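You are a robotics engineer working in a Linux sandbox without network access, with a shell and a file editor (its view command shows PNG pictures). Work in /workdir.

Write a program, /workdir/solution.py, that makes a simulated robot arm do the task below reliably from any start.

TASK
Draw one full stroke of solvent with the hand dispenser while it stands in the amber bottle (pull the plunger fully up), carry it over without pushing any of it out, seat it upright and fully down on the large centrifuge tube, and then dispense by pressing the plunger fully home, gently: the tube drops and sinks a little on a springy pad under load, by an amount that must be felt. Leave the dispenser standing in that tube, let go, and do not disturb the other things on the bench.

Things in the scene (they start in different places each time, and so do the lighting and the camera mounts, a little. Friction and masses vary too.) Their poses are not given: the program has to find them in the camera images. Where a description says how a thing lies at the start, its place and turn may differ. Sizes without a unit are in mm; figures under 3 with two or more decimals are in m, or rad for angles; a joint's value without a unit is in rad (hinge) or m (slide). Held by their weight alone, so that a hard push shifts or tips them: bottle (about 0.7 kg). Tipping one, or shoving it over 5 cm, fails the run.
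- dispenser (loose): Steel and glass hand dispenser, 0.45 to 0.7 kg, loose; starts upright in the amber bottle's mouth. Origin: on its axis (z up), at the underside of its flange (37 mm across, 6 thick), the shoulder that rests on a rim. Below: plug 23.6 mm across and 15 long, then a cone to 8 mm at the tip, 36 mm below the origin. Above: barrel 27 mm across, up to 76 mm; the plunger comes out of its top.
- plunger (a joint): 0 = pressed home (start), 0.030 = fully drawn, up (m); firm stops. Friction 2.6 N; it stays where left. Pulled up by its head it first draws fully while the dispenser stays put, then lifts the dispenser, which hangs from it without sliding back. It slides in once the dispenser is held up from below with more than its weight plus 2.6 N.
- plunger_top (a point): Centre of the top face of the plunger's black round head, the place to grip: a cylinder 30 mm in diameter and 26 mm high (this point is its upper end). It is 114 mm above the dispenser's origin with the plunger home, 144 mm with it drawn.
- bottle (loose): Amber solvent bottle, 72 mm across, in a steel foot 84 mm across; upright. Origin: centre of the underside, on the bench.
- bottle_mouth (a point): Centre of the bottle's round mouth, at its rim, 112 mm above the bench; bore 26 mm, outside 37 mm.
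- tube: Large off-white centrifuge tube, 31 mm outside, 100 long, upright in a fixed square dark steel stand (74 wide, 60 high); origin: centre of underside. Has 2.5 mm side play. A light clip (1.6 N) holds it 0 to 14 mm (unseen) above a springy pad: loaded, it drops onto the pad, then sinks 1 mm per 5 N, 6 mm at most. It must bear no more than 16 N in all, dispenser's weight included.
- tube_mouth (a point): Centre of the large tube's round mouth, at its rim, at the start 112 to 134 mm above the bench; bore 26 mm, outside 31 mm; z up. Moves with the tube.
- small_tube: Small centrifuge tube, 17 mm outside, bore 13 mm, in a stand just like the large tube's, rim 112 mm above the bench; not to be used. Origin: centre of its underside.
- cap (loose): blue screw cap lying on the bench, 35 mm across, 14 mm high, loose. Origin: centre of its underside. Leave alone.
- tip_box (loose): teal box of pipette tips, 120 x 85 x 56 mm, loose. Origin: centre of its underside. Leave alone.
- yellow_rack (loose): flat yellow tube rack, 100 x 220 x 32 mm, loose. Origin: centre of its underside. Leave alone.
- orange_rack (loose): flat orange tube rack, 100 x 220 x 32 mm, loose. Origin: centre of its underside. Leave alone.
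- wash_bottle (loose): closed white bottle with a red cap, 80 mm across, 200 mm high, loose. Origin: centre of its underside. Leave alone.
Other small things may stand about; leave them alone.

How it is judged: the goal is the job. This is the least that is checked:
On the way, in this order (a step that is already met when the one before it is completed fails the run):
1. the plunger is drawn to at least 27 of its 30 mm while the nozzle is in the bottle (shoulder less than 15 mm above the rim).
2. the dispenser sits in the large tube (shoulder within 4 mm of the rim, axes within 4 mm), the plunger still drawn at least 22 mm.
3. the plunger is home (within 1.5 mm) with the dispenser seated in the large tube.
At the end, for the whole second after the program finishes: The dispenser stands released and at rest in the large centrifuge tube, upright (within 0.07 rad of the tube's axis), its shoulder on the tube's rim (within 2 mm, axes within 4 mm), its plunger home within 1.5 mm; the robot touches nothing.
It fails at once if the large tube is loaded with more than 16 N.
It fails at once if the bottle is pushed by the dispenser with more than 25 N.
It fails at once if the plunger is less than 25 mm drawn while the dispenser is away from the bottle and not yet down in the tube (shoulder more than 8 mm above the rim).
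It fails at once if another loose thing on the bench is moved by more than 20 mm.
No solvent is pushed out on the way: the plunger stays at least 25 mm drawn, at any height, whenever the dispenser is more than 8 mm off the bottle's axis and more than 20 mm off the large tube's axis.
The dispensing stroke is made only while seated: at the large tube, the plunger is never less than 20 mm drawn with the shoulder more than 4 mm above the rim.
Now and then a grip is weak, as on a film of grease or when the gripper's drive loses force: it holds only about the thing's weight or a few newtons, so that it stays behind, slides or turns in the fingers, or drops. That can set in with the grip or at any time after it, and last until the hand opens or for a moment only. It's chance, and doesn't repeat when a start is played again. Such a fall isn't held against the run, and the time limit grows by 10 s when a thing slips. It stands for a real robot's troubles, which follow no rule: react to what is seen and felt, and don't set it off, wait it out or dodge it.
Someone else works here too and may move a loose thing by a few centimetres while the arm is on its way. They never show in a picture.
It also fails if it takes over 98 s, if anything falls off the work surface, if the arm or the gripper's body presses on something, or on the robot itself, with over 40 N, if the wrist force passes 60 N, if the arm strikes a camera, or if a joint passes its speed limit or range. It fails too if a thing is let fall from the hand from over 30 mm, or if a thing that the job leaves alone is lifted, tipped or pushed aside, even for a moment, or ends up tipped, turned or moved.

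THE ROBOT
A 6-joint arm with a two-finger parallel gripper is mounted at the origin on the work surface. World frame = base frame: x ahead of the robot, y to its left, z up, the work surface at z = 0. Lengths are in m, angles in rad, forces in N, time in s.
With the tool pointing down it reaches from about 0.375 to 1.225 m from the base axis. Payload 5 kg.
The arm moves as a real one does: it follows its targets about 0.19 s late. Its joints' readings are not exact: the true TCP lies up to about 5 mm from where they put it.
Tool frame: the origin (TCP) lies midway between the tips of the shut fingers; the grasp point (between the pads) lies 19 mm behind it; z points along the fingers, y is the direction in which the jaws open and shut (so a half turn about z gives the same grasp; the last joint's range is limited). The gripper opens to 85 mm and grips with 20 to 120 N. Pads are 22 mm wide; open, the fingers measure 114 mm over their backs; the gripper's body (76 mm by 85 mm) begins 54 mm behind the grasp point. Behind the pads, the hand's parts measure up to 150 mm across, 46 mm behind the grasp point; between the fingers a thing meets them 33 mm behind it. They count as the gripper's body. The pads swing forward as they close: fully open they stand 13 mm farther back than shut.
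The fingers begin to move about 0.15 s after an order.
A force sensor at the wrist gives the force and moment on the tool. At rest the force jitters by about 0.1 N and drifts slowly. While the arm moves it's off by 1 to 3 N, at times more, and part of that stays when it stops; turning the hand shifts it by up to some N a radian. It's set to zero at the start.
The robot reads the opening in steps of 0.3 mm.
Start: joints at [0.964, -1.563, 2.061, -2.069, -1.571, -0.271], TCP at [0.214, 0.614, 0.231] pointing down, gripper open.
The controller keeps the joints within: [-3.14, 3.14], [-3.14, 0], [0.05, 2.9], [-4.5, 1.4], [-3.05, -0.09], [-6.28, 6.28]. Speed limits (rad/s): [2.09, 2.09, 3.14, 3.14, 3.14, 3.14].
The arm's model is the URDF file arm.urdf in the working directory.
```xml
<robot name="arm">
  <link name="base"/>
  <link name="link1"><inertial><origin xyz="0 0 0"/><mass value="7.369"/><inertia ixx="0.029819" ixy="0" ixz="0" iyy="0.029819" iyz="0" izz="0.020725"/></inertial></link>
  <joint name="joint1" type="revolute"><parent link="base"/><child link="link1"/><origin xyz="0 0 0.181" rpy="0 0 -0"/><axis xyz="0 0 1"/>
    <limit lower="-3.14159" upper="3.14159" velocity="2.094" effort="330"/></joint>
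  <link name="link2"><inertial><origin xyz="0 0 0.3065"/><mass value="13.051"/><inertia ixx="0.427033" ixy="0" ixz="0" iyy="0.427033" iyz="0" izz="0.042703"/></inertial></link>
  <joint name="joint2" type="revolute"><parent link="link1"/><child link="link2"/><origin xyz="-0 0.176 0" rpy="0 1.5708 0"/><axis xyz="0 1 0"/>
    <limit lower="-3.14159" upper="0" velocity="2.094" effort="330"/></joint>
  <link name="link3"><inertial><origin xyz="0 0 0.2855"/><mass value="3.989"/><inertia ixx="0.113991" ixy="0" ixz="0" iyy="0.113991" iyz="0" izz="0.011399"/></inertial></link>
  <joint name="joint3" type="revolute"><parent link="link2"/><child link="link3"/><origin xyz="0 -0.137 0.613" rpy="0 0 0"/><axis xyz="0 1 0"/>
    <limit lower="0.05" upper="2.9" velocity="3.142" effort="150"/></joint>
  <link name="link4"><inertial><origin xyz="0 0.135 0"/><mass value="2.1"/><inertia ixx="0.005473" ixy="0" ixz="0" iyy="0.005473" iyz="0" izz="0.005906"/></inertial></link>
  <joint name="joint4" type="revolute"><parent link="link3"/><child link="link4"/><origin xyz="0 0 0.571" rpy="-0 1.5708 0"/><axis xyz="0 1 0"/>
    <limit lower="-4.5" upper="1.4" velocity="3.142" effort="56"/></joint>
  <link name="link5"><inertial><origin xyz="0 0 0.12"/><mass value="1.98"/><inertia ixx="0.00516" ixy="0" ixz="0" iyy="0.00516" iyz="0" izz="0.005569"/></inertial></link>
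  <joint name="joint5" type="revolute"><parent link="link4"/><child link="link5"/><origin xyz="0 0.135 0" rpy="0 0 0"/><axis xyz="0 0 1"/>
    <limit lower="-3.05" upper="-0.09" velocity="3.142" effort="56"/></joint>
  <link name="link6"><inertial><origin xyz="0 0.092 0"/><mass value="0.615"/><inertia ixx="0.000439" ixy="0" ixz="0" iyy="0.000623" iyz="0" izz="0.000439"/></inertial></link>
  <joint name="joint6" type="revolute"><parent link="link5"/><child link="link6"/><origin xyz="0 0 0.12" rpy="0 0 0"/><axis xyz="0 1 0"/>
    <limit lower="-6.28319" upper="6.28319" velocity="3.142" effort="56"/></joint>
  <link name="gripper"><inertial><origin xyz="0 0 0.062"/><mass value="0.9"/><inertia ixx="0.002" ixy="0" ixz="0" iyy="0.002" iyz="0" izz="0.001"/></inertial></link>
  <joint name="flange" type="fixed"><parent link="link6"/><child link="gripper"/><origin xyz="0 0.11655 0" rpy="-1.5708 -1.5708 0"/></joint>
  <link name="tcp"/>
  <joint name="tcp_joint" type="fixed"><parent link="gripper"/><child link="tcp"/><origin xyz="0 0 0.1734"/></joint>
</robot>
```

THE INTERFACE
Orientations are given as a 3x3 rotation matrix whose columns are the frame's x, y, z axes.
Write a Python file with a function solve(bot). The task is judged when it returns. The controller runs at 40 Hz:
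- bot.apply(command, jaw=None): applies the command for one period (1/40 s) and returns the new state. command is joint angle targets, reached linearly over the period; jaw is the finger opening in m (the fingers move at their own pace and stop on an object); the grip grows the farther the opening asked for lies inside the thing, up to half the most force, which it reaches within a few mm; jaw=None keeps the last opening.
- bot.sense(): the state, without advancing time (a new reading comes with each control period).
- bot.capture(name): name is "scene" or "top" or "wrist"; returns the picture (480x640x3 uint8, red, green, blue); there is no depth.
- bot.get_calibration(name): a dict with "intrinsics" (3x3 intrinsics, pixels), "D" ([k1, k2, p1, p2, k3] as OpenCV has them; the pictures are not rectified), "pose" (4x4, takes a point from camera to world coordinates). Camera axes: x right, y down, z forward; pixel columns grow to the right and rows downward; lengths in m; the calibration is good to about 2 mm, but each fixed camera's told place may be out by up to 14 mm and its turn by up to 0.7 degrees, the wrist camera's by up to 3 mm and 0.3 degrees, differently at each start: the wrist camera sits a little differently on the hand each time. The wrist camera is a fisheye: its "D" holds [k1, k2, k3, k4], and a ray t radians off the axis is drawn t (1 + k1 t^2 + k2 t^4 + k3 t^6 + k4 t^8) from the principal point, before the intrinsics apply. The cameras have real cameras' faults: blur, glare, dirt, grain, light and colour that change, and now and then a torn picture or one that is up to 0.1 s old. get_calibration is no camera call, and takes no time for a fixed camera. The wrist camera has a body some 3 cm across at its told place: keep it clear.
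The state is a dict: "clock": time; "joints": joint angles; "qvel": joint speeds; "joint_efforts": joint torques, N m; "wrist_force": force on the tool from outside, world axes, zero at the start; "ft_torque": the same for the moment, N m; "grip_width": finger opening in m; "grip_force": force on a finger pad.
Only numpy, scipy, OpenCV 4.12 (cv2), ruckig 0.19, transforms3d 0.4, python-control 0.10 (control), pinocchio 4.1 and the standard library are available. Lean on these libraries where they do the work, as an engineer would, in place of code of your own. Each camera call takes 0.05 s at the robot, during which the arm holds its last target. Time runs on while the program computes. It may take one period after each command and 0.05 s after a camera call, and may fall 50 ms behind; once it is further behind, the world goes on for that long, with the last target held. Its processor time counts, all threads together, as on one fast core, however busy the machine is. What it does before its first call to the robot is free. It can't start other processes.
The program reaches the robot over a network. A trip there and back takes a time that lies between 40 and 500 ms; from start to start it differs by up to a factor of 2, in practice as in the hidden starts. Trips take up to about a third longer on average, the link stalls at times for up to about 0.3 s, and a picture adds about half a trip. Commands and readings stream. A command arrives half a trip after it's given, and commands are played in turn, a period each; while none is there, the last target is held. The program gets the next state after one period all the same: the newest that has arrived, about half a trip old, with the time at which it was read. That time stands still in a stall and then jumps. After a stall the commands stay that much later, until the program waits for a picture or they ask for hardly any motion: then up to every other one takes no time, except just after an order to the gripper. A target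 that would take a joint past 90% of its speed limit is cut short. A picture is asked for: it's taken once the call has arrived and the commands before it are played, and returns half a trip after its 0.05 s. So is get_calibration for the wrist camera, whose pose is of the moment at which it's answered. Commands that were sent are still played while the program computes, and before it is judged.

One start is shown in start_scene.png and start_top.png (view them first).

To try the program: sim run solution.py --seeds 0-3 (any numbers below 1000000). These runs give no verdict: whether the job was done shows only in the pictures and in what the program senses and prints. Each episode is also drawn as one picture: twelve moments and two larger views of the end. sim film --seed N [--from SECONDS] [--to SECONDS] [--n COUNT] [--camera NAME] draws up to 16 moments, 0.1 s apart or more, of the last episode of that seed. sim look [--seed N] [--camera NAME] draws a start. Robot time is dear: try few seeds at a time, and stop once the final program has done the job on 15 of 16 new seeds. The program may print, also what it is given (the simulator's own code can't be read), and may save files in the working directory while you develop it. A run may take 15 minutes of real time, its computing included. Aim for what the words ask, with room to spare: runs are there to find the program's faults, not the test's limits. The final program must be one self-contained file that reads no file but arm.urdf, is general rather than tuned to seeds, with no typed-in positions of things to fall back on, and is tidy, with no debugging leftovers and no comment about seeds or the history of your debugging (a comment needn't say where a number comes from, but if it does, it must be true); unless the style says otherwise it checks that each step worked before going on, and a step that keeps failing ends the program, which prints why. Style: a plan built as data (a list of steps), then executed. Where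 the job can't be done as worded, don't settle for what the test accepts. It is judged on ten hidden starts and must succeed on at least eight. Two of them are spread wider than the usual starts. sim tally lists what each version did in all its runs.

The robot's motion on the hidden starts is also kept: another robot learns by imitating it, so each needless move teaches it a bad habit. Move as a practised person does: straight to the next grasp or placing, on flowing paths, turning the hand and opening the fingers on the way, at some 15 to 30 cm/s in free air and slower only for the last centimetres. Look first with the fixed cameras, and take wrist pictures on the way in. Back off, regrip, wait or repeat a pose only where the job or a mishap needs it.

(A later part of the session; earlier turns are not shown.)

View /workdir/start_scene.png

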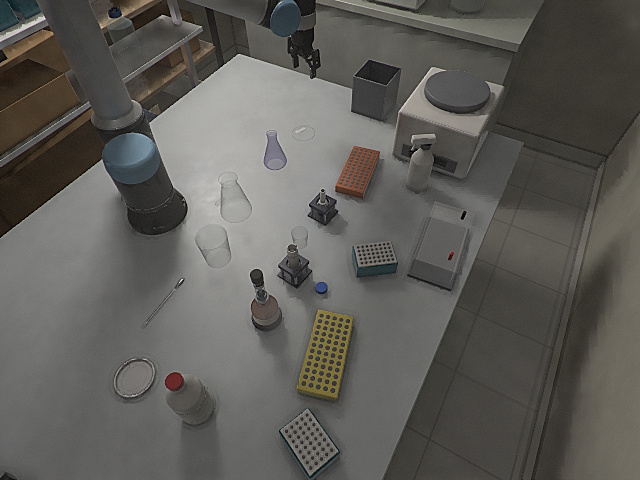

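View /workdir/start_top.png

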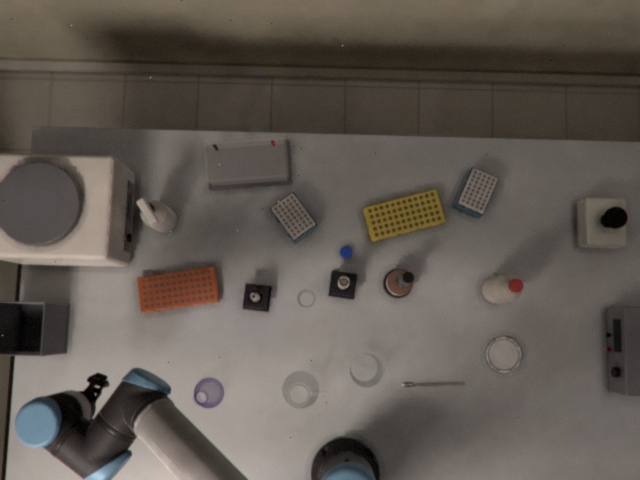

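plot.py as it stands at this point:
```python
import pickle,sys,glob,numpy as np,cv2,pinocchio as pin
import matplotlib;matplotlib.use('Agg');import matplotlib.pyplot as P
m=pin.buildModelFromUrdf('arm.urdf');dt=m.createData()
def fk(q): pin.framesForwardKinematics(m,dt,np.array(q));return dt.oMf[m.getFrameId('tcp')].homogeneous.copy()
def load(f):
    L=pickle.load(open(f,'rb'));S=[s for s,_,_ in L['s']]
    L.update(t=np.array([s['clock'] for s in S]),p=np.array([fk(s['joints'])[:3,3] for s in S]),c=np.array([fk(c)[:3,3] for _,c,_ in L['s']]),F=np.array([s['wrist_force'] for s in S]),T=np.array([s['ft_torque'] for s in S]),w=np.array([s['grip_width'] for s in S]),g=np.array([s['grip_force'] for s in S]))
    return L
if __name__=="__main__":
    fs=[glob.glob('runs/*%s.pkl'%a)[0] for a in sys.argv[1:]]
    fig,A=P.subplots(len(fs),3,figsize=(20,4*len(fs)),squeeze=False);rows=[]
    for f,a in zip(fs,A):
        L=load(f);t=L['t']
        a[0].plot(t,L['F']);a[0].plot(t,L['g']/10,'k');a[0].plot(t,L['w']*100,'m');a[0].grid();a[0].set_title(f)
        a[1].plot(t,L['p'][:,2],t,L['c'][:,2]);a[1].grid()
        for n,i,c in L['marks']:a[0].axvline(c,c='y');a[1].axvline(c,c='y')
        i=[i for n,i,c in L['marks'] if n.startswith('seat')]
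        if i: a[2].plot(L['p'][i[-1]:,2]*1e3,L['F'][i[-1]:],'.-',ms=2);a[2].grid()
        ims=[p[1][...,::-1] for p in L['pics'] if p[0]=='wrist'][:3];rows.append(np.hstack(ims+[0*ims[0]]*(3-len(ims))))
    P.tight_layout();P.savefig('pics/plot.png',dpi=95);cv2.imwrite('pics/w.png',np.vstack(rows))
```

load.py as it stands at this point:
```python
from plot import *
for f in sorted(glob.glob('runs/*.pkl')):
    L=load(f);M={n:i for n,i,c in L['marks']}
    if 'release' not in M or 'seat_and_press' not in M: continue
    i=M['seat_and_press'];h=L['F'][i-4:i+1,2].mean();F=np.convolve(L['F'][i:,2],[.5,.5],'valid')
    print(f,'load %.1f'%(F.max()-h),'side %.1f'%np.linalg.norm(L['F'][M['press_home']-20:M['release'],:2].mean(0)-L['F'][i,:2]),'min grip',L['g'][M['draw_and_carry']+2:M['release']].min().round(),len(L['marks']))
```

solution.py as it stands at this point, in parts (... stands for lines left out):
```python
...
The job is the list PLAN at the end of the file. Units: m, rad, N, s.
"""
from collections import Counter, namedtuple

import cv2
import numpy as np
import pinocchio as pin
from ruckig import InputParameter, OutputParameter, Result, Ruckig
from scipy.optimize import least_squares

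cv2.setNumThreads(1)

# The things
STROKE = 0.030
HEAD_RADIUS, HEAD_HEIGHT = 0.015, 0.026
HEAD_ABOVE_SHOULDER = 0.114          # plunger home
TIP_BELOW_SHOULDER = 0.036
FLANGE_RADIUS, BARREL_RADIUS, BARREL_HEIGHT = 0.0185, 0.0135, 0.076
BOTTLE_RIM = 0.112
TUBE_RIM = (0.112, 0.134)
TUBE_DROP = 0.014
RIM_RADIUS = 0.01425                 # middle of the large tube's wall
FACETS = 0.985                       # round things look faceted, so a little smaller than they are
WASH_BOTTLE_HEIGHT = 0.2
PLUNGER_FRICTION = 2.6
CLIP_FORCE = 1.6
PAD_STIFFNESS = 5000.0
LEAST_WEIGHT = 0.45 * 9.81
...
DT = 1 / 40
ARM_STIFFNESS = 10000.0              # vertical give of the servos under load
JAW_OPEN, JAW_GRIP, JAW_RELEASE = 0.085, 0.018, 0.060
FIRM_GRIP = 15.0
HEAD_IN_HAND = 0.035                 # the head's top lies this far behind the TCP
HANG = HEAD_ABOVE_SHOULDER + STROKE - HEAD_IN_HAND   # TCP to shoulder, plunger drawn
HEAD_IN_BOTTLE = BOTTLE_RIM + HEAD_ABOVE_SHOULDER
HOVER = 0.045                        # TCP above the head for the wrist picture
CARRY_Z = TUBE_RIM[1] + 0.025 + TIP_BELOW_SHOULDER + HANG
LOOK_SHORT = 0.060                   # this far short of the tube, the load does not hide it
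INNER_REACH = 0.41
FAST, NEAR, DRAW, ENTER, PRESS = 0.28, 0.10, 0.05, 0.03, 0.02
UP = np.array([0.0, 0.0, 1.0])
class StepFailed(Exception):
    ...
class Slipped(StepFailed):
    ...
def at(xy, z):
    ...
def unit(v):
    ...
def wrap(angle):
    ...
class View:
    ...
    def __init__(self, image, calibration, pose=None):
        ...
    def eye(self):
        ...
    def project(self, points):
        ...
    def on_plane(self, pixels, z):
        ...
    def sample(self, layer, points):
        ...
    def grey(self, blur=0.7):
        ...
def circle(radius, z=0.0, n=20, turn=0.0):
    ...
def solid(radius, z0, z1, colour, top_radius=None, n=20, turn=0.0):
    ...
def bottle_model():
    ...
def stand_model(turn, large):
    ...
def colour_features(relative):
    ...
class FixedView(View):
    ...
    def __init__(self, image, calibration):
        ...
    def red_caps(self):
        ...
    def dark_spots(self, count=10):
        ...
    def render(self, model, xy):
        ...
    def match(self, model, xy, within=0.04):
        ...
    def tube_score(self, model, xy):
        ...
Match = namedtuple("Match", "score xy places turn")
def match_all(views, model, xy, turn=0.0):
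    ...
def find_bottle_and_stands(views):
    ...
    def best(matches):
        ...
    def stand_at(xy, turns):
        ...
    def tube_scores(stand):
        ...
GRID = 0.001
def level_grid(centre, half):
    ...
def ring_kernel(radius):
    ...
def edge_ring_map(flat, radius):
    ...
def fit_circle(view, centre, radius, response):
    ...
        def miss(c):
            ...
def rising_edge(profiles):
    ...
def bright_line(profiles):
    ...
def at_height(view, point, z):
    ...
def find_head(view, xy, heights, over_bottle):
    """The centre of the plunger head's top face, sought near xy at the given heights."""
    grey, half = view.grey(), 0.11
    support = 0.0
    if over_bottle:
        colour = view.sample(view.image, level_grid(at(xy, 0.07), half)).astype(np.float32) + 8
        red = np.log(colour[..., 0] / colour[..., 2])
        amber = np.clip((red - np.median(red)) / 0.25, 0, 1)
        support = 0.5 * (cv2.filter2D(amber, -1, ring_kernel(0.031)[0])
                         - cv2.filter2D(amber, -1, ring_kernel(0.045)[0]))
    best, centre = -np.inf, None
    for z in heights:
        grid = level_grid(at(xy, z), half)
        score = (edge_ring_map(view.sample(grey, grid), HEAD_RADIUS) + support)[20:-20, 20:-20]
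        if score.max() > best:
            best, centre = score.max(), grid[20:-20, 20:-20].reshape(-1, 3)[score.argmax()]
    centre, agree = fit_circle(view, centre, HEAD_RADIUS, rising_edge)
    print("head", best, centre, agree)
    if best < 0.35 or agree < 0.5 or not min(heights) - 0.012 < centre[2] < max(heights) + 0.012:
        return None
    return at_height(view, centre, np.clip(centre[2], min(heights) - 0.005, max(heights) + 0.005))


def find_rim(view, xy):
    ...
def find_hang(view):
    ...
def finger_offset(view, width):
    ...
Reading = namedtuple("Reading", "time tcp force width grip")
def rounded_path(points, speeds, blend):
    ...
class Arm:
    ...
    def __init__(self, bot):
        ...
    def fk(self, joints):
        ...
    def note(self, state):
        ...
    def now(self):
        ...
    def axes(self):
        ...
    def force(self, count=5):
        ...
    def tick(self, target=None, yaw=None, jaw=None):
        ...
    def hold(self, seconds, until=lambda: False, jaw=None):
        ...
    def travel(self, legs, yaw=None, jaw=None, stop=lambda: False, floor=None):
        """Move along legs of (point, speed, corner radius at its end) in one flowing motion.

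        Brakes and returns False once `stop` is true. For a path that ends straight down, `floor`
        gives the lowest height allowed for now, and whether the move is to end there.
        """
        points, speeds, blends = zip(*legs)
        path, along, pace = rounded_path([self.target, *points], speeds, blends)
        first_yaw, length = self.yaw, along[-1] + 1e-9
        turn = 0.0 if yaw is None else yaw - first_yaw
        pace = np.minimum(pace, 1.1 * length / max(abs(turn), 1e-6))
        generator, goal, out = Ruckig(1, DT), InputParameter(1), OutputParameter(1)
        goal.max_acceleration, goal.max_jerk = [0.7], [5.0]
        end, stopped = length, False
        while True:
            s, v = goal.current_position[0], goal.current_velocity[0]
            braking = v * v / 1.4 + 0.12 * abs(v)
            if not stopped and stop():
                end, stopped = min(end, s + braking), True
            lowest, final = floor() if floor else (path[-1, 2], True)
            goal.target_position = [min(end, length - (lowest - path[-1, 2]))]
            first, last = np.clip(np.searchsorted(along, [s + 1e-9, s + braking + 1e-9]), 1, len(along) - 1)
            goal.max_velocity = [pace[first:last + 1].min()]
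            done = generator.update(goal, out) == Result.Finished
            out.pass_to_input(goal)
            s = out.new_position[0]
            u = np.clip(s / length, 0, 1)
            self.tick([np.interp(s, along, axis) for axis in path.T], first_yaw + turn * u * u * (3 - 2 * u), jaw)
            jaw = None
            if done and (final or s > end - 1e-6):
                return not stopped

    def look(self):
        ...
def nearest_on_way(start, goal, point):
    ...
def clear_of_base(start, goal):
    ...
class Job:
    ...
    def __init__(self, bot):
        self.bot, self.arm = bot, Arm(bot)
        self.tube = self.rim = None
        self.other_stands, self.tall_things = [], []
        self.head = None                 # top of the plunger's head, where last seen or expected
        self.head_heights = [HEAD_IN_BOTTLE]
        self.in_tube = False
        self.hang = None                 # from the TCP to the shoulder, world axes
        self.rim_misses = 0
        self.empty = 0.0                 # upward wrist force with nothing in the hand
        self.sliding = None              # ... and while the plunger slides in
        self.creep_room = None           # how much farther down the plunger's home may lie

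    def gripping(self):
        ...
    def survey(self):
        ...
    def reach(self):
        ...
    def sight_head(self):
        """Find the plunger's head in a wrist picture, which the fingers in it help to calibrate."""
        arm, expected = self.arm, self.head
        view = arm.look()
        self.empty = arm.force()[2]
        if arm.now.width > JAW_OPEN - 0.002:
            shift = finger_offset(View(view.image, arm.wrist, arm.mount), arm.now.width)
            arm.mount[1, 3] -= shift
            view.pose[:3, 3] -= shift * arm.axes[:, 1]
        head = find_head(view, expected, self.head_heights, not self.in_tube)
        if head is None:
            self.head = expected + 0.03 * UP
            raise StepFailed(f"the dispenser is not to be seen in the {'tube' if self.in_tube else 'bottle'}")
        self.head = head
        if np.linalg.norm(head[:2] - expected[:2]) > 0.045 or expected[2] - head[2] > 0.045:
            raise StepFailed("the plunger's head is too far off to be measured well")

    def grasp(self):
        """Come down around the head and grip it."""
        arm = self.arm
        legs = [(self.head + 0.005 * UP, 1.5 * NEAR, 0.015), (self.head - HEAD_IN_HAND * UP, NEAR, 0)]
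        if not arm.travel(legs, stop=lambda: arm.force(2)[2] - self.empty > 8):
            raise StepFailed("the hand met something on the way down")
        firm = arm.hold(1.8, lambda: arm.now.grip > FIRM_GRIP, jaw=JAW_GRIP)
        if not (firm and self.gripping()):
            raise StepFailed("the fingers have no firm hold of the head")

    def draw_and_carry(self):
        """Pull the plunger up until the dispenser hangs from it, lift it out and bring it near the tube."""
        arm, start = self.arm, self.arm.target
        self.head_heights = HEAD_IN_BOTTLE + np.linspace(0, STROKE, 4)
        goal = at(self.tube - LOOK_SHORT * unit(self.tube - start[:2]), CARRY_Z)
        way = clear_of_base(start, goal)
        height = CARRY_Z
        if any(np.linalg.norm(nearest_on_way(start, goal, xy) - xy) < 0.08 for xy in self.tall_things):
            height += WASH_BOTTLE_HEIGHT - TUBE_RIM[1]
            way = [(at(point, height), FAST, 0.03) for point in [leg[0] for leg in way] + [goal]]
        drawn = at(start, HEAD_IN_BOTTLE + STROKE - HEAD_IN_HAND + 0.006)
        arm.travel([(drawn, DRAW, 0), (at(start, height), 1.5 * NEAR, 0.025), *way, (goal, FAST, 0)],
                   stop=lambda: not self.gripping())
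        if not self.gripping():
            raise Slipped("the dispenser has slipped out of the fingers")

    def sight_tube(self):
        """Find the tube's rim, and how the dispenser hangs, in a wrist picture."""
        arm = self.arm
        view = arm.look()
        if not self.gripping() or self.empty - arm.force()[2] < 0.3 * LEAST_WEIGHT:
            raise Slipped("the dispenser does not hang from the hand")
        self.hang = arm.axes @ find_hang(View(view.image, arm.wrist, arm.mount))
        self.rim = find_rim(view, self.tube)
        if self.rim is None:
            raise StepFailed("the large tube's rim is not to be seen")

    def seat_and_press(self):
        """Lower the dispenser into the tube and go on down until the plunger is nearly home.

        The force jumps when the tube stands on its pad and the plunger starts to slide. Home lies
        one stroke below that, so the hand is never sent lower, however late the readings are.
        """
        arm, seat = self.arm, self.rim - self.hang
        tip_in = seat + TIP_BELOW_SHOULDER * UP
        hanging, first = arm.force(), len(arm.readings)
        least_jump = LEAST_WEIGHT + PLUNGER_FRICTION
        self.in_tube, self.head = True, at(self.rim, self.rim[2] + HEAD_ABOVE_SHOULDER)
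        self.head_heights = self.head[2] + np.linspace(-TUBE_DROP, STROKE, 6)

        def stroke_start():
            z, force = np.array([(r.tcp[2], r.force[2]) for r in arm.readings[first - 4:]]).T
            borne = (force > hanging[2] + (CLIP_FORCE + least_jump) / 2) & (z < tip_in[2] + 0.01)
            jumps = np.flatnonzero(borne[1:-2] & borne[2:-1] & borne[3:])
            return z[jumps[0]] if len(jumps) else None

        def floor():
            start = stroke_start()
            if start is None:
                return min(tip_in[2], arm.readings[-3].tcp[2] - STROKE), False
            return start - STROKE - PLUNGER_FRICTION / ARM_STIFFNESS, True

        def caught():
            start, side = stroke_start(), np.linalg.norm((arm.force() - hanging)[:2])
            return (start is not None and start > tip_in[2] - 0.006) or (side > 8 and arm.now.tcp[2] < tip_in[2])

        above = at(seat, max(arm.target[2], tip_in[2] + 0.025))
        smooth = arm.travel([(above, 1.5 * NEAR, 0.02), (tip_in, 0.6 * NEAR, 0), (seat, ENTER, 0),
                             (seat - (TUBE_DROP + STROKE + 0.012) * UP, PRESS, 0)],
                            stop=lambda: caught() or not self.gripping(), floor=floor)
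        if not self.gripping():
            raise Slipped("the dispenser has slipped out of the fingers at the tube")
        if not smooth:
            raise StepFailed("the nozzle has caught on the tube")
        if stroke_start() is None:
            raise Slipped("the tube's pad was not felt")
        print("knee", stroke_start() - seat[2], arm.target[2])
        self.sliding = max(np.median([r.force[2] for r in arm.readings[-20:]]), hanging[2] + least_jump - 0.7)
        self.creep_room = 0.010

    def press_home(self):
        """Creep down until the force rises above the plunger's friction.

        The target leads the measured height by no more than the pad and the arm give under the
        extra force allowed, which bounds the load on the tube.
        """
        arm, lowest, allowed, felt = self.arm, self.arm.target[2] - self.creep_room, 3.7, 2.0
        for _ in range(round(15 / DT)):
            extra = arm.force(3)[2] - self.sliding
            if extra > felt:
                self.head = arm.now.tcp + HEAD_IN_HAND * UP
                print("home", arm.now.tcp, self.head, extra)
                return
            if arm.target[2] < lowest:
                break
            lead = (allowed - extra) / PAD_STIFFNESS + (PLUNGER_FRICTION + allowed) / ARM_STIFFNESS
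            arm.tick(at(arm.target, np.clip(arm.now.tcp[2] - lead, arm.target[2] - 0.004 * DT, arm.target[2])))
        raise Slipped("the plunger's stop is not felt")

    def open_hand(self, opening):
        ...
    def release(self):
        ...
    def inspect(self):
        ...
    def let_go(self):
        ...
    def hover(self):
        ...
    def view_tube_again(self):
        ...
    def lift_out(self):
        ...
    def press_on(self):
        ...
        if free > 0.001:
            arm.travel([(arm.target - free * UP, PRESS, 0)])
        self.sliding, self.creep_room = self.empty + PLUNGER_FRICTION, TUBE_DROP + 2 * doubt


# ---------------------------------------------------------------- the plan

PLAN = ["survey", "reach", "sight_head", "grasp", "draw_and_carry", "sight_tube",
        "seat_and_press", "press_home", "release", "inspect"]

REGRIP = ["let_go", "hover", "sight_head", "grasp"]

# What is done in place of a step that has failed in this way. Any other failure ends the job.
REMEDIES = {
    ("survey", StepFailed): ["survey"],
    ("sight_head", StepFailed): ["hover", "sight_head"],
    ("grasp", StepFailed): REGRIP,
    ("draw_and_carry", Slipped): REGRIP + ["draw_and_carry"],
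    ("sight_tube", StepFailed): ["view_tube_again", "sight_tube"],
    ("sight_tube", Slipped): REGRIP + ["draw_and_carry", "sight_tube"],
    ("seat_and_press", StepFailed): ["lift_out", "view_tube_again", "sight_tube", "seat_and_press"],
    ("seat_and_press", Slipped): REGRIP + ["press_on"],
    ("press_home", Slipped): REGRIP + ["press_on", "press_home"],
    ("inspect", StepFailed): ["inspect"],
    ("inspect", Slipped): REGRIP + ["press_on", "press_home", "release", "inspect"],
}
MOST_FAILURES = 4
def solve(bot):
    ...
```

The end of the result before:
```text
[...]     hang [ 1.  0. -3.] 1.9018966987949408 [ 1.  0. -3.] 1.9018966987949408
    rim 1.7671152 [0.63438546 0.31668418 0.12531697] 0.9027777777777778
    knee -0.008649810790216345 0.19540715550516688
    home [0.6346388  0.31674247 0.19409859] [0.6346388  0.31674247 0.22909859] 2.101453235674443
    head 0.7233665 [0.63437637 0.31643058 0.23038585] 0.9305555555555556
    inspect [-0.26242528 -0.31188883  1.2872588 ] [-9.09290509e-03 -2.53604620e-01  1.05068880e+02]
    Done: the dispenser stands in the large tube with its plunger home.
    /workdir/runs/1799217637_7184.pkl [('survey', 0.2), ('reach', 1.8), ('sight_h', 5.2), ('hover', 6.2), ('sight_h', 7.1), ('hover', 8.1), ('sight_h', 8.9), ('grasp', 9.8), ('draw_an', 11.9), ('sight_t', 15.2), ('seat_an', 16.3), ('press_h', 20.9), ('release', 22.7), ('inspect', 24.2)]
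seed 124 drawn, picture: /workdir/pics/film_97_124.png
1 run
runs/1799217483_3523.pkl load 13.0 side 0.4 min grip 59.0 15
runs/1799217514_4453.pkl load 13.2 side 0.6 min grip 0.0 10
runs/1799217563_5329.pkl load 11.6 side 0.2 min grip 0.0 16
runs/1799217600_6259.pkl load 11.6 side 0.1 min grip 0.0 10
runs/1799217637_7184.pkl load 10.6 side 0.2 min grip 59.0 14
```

```bash
cd /workdir; python - <<'E'
from plot import *
fig,A=P.subplots(3,3,figsize=(20,11))
for a,f in zip(A,['old/1799217347_26864.pkl','old/1799217354_26863.pkl','runs/1799217483_3523.pkl']):
    L=load(f);a[0].plot(np.arange(len(L['c'])-1)/40,np.linalg.norm(np.diff(L['c'],axis=0),axis=1)*40);a[0].grid()
    a[1].plot(L['p'][:,1],L['p'][:,2]);a[1].plot(L['p'][:,1],L['p'][:,0]);a[1].grid()
    i=[i for n,i,c in L['marks'] if n=='press_home'][0];a[2].plot(L['t'][i-80:i+120],L['F'][i-80:i+120,2]);a[2].grid()
P.tight_layout();P.savefig('pics/plot.png',dpi=90)
g=lambda f,k:[p[1][...,::-1] for p in load(f)['pics'] if p[0]=='wrist'][k]
cv2.imwrite('pics/w.png',np.hstack([g('runs/1799217483_3523.pkl',2),g('runs/1799217637_7184.pkl',0),g('old/1799217347_26864.pkl',0)]))
E
```

View /workdir/pics/plot.png

View /workdir/pics/w.png

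View /workdir/pics/film_93_120.png

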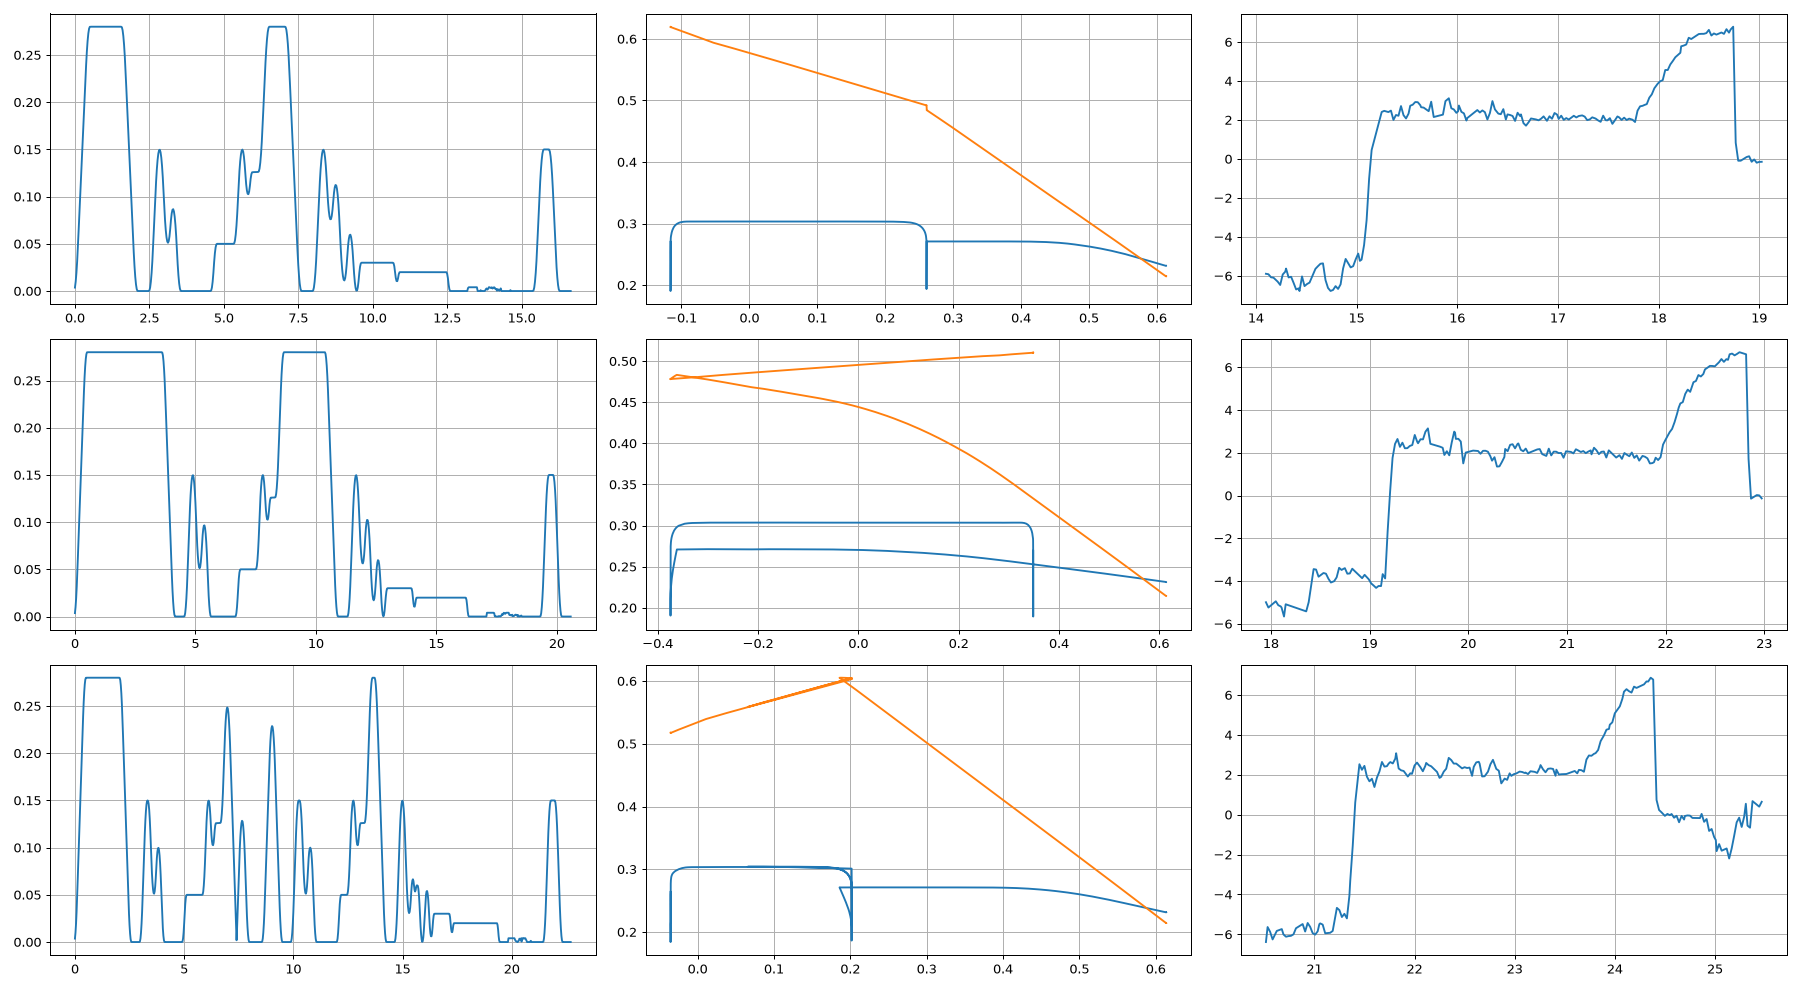

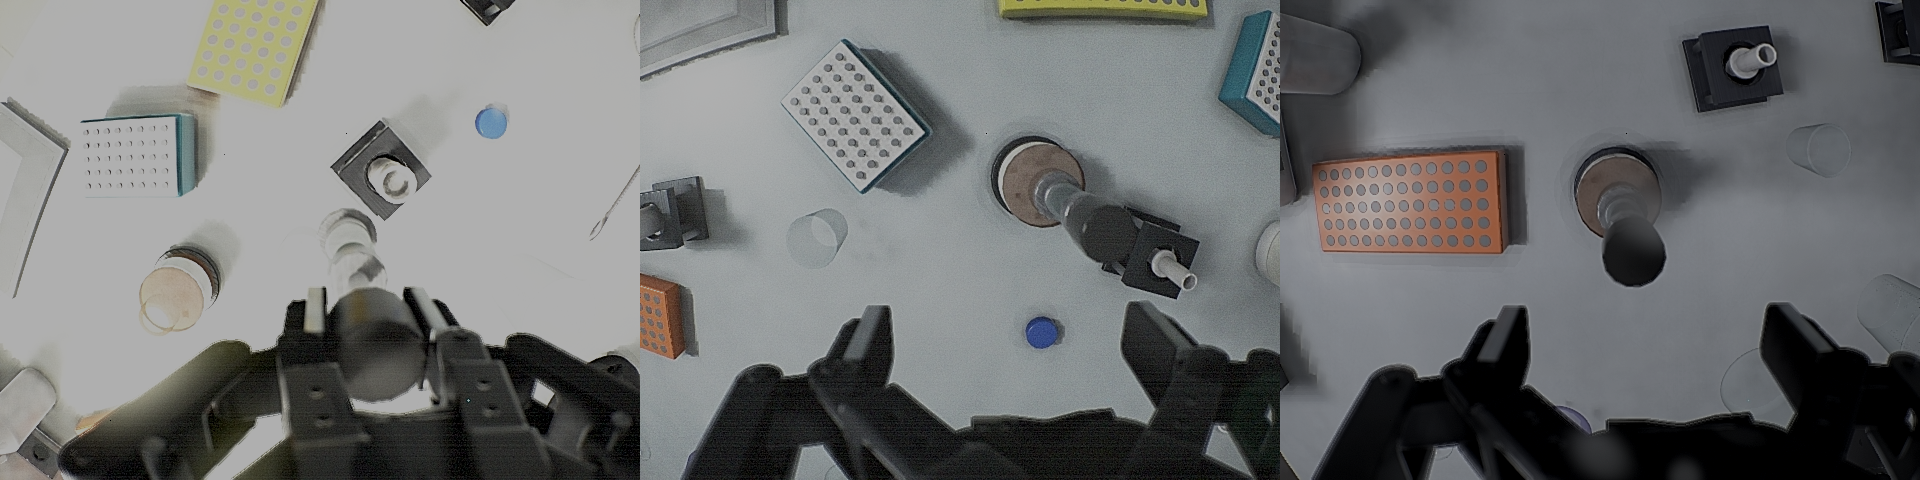

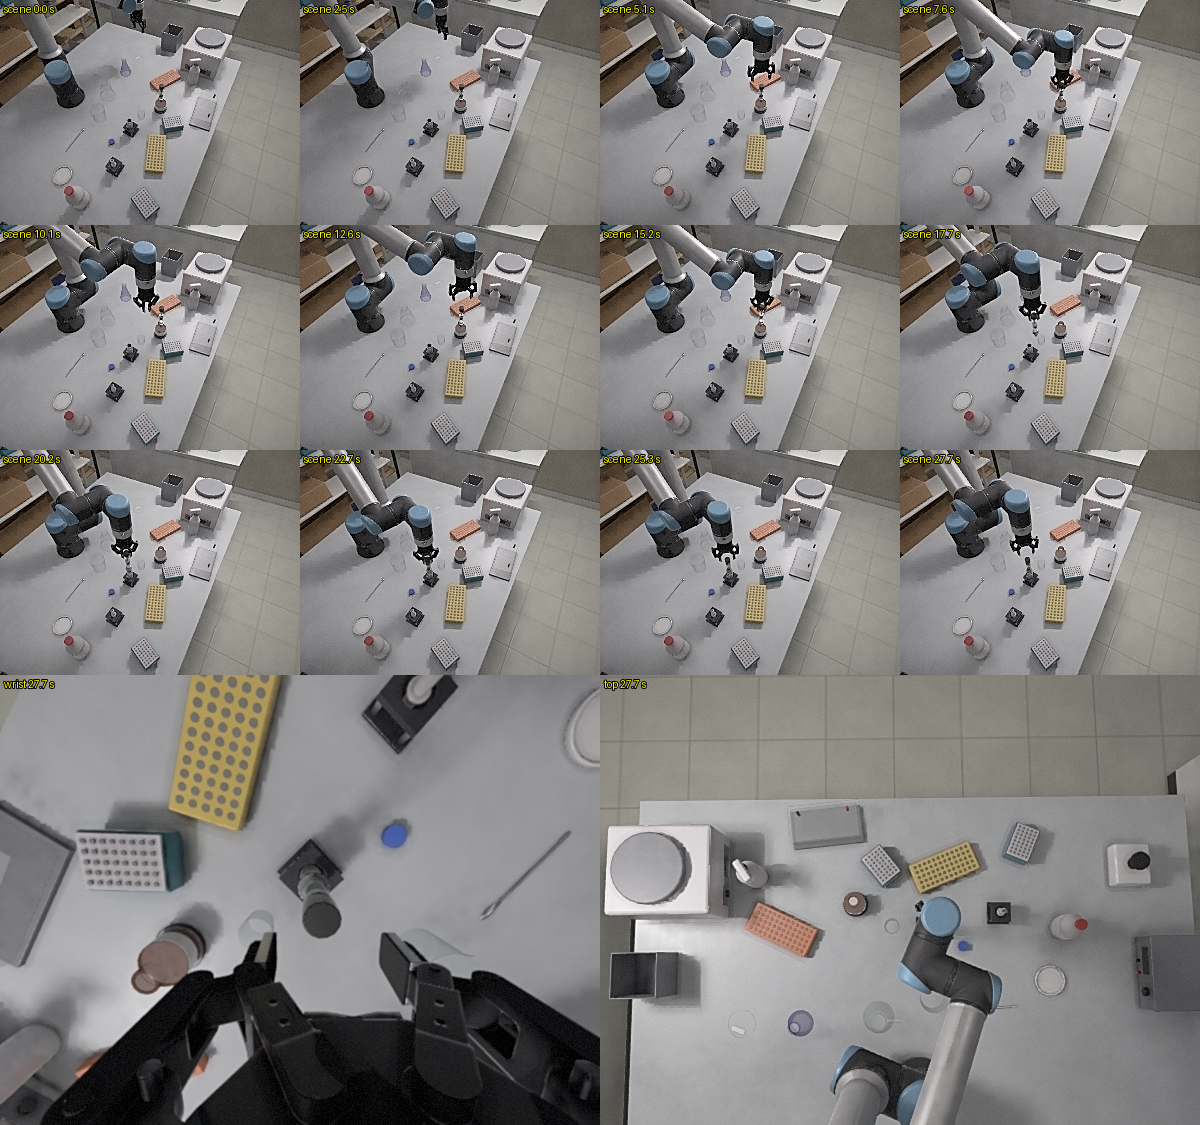

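```bash
cd /workdir; python - <<'E'
s=open('solution.py').read()
def rep(a,b):
    global s
    assert a in s,a
    s=s.replace(a,b)
rep("import InputParameter","import ControlInterface, InputParameter")
rep("""            goal.target_position = [min(end, length - (lowest - path[-1, 2]))]
""","""            limit = min(end, length - (lowest - path[-1, 2]))
""")
rep("""            goal.max_velocity = [pace[first:last + 1].min()]
            done = generator.update(goal, out) == Result.Finished
""","""            speed = pace[first:last + 1].min()
            cruising = limit - s > 1.5 * braking + 0.002 + max(goal.current_acceleration[0], 0) * 0.03
            goal.control_interface = ControlInterface.Velocity if cruising else ControlInterface.Position
            goal.target_position, goal.target_velocity = [limit], [speed if cruising else 0.0]
            goal.max_velocity = [max(speed, v) + 1e-4]
            done = generator.update(goal, out) == Result.Finished and not cruising
""")
rep("self.creep_room, 3.7, 2.0","self.creep_room, 3.0, 1.6")
rep("self.head = arm.now.tcp + HEAD_IN_HAND * UP","self.head = arm.now.tcp + self.hang + (HEAD_ABOVE_SHOULDER + STROKE) * UP")
rep("""            raise StepFailed("the fingers have no firm hold of the head")
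""","""            raise StepFailed("the fingers have no firm hold of the head")
        self.hang = -HANG * UP
""")
rep("# from the TCP to the shoulder, world axes","# from the TCP to the shoulder with the plunger drawn, world axes")
rep("best < 0.35 or agree < 0.5","best < 0.35 or agree < 0.4")
rep("expected[:2]) > 0.045 or","expected[:2]) > 0.035 or")
rep("0.005 * UP, 1.5 * NEAR, 0.015)","0.005 * UP, NEAR, 0.02)")
rep("(at(start, height), 1.5 * NEAR, 0.025)","(at(start, height), 1.3 * NEAR, 0.025)")
rep("[(above, 1.5 * NEAR, 0.02)","[(above, 1.2 * NEAR, 0.02)")
open('solution.py','w').write(s)
E
cat > t5.py <<'E'
import solution
from solution import *
from plot import *
solution.print=lambda *a:None
def falling(p): return -rising_edge(p)
for f in sorted(glob.glob('runs/*.pkl')+glob.glob('old/*.pkl')):
    L=pickle.load(open(f,'rb'));k=[k for k,m in enumerate(L['marks']) if m[0] in('sight_tube','sight tube')][0]
    if '18170' in f: continue
    p=[p for p in L['pics'] if p[2]>L['marks'][k][1]][0];X=L['job'][k]['mount'];c=L['cal']['wrist'];pose=fk(p[3]['joints'])@X
    r0=find_rim(View(p[1],c,pose),L['job'][0]['tube']);out=[]
    lv=np.median(p[1][100:260,200:440])
    for g in(1,170/lv*1.3,170/lv*2):
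        im=np.uint8(np.minimum(p[1]*g,max(175,p[1].max()*(g==1))));v=View(im,c,pose)
        r=find_rim(v,L['job'][0]['tube'])
        a=fit_circle(v,r0,RIM_RADIUS,bright_line)[1]
        e,b=fit_circle(v,r0,.0157,falling)
        out.append("%s %.2f %s %.2f"%('None' if r is None else ((r-r0)*1e3).round(1),a,((e-r0)*1e3).round(1),b))
    print(f[-9:],*out,sep=' | ')
E
python t5.py
```

```text
_8062.pkl | [0. 0. 0.] 0.71 [ 4.2 -3.3 16.8] 0.69 | [-0.  -0.   0.4] 0.67 [ 5.2 -4.2 21.8] 0.69 | None 0.61 [ 4.4 -3.5 18.1] 0.62
_8063.pkl | [0. 0. 0.] 0.96 [-0.2 -0.5 -2.5] 0.86 | [-0.6 -0.5 -1.1] 0.94 [0.6 1.4 4.1] 0.68 | [-0.6 -0.4 -0.4] 0.88 [0.9 2.3 7.5] 0.64
_9809.pkl | [0. 0. 0.] 0.99 [ 0.5  3.8 10. ] 0.62 | [0.  0.3 2. ] 0.88 [ 0.5  4.2 11.9] 0.64 | [0.1 0.5 3.5] 0.68 [ 0.6  4.5 12.8] 0.47
_9811.pkl | [0. 0. 0.] 0.97 [-0.   0.1 -1.2] 0.78 | [0.1 0.  1.4] 0.92 [ 2.   2.5 10.7] 0.67 | [0.2 0.  2.4] 0.76 [ 2.4  3.  13.2] 0.65
_9810.pkl | [0. 0. 0.] 0.94 [ 0.   0.1 -1.4] 0.71 | [-0.3 -0.3 -0.1] 0.85 [1.7 2.6 9.7] 0.62 | [-0.1 -0.1  1.5] 0.75 [ 1.7  2.6 10.4] 0.64
_9813.pkl | [0. 0. 0.] 0.99 [-0.7  0.6 -4.4] 0.93 | [-0.3 -0.2  1.5] 0.76 [ 1.4 -1.   6. ] 0.68 | [-0.4 -0.1  2.3] 0.57 [ 3.9 -2.9 16.4] 0.54
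10669.pkl | [0. 0. 0.] 1.00 [-1.5  0.4 -7.1] 0.94 | [ 0.5 -0.4  2.9] 0.93 [ 0.5 -0.1  1.8] 0.89 | None 0.49 [ 8.2 -1.5 30.9] 0.46
10672.pkl | [0. 0. 0.] 0.90 [-0.5 -0.1 -3.1] 0.86 | [-0.1 -0.2  1.2] 0.68 [2.1 0.6 7.2] 0.54 | [-0.2 -0.3  1.4] 0.61 [ 5.3  1.4 17.5] 0.50
10837.pkl | [0. 0. 0.] 0.96 [-0.3  0.  -2. ] 0.85 | [0.2 0.1 1.8] 0.89 [2.1 0.9 7.4] 0.74 | [0.3 0.4 3.2] 0.83 [ 4.3  2.  15.2] 0.58
10886.pkl | [0. 0. 0.] 1.00 [-0.6  0.6 -4.3] 0.94 | [-0.4 -0.   0.1] 0.83 [ 0.5 -0.5  2.8] 0.82 | [-0.7  0.  -0.2] 0.75 [ 2.5 -2.5 13.1] 0.65
11574.pkl | [0. 0. 0.] 0.99 [0.3 0.5 0.4] 0.67 | [-0.1 -0.3  0.4] 0.88 [1.4 2.8 9.7] 0.62 | [ 0.2 -0.1  2.7] 0.61 [ 1.7  3.2 11.6] 0.51
11571.pkl | [0. 0. 0.] 1.00 [-0.3  0.3 -2.2] 0.94 | [-0.2 -0.   0.6] 0.90 [ 1.5 -0.9  6.9] 0.85 | [-0.7  0.1 -0.3] 0.78 [ 4.4 -2.7 18.2] 0.58
18171.pkl | [0. 0. 0.] 0.97 [-0.3  0.1 -1.1] 0.92 | [ 0.4 -0.4  3.1] 0.75 [ 1.8 -0.4  6.7] 0.69 | None 0.51 [ 6.7 -1.6 21. ] 0.50
18172.pkl | [0. 0. 0.] 1.00 [-1.   0.8 -4.8] 0.94 | [-0.4 -0.1 -0.7] 0.82 [ 0.6 -0.5  2.5] 0.85 | None 0.60 [ 7.7 -6.1 29.8] 0.64
18173.pkl | [0. 0. 0.] 0.86 [-0.2 -0.2 -2.1] 0.81 | [-0.3 -0.3 -0.6] 0.96 [0.9 1.  3.4] 0.71 | [-0.3 -0.4 -0.1] 0.74 [ 3.1  2.8 12.2] 0.62
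26862.pkl | [0. 0. 0.] 0.90 [-0.5  0.3 -2.3] 0.93 | [ 0.7 -0.3  3.2] 0.81 [ 0.5 -0.   1.5] 0.86 | None 0.62 [ 3.4 -0.7 10.7] 0.54
26864.pkl | [0. 0. 0.] 0.99 [ 0.  -0.1 -1.8] 0.85 | [-0.4 -0.4 -1.4] 0.90 [1.5 2.4 8.1] 0.65 | [-0.6 -0.6 -1.8] 0.78 [1.6 2.7 9.7] 0.62
26865.pkl | [0. 0. 0.] 0.97 [-0.1  0.5 -2.2] 0.92 | [ 0.2 -0.4  2.5] 0.86 [ 0.9 -0.4  3.1] 0.81 | [ 2.1 -1.7 11.5] 0.72 [ 2.6 -1.9 10.9] 0.64
26863.pkl | [0. 0. 0.] 0.99 [-0.   0.2 -0.4] 0.86 | [-0.6 -0.1 -1. ] 0.90 [ 1.5 -0.9  6.2] 0.69 | [-1.1  0.3 -2.3] 0.69 [ 3.2 -2.5 13.3] 0.44
27991.pkl | [0. 0. 0.] 0.97 [-0.8 -0.  -4. ] 0.90 | [ 0.1 -0.3  1.7] 0.82 [1.6 0.  5.4] 0.71 | [-0.2 -0.1  1.9] 0.65 [ 4.3  0.3 15.6] 0.62
27988.pkl | [0. 0. 0.] 0.99 [-1.   1.  -5.3] 0.94 | [-0.  -0.3  1.5] 0.86 [ 0.8 -0.8  3.5] 0.89 | [ 1.2 -1.4  6.8] 0.76 [ 6.1 -6.2 26. ] 0.61
27994.pkl | [0. 0. 0.] 1.00 [-0.5  0.8 -3.9] 0.93 | [ 0.2 -0.8  4. ] 0.88 [ 0.6 -0.7  3.6] 0.88 | [ 0.  -0.7  4.1] 0.72 [ 1.5 -1.7  8.6] 0.74
28336.pkl | [0. 0. 0.] 1.00 [-0.6  0.8 -5. ] 0.94 | [-0.1 -0.6  1.4] 0.90 [ 0.8 -0.8  4.7] 0.79 | None 0.60 [ 3.8 -4.7 21.4] 0.61
29022.pkl | [0. 0. 0.] 1.00 [-0.4  0.4 -2.2] 0.90 | [-0.9  0.2 -2.5] 0.88 [ 1.1 -0.9  4.9] 0.76 | [-0.7  0.1 -0.6] 0.78 [ 5.  -4.6 21. ] 0.67
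29079.pkl | [0. 0. 0.] 0.92 [-0.7 -0.7 -4. ] 0.76 | [-0.  -0.5  0.5] 0.82 [1.2 0.9 4.1] 0.56 | None 0.62 [2.2 1.7 8.2] 0.44
_3523.pkl | [0. 0. 0.] 0.61 [2.7 0.3 7.2] 0.62 | [-0.2  0.  -0.1] 0.51 [ 5.4  0.4 16. ] 0.50 | None 0.44 [ 4.6  0.4 13.5] 0.43
_4453.pkl | [0. 0. 0.] 0.94 [-0.3  0.1 -2.3] 0.90 | [-0.2  0.1  0.1] 0.85 [ 1.7 -0.   5. ] 0.79 | [-0.7  0.1 -1.3] 0.71 [ 4.1 -0.1 13.3] 0.69
_5329.pkl | [0. 0. 0.] 1.00 [-0.9  0.8 -5.9] 0.96 | [-0.  -0.6  2.2] 0.86 [ 0.6 -0.5  3.5] 0.88 | None 0.53 [ 5.5 -4.5 27. ] 0.38
_6259.pkl | [0. 0. 0.] 0.85 [1.9 0.6 4.9] 0.58 | [-0.1 -0.1  0.6] 0.76 [ 4.6  1.4 13.8] 0.51 | [0.9 0.6 6.2] 0.56 [ 5.1  1.7 16.4] 0.43
_7184.pkl | [0. 0. 0.] 0.90 [ 0.1  0.3 -0.9] 0.86 | [ 0.3 -0.3  2.1] 0.71 [ 1.9 -0.4  6. ] 0.60 | None 0.56 [ 5.9 -1.6 17.7] 0.49
```

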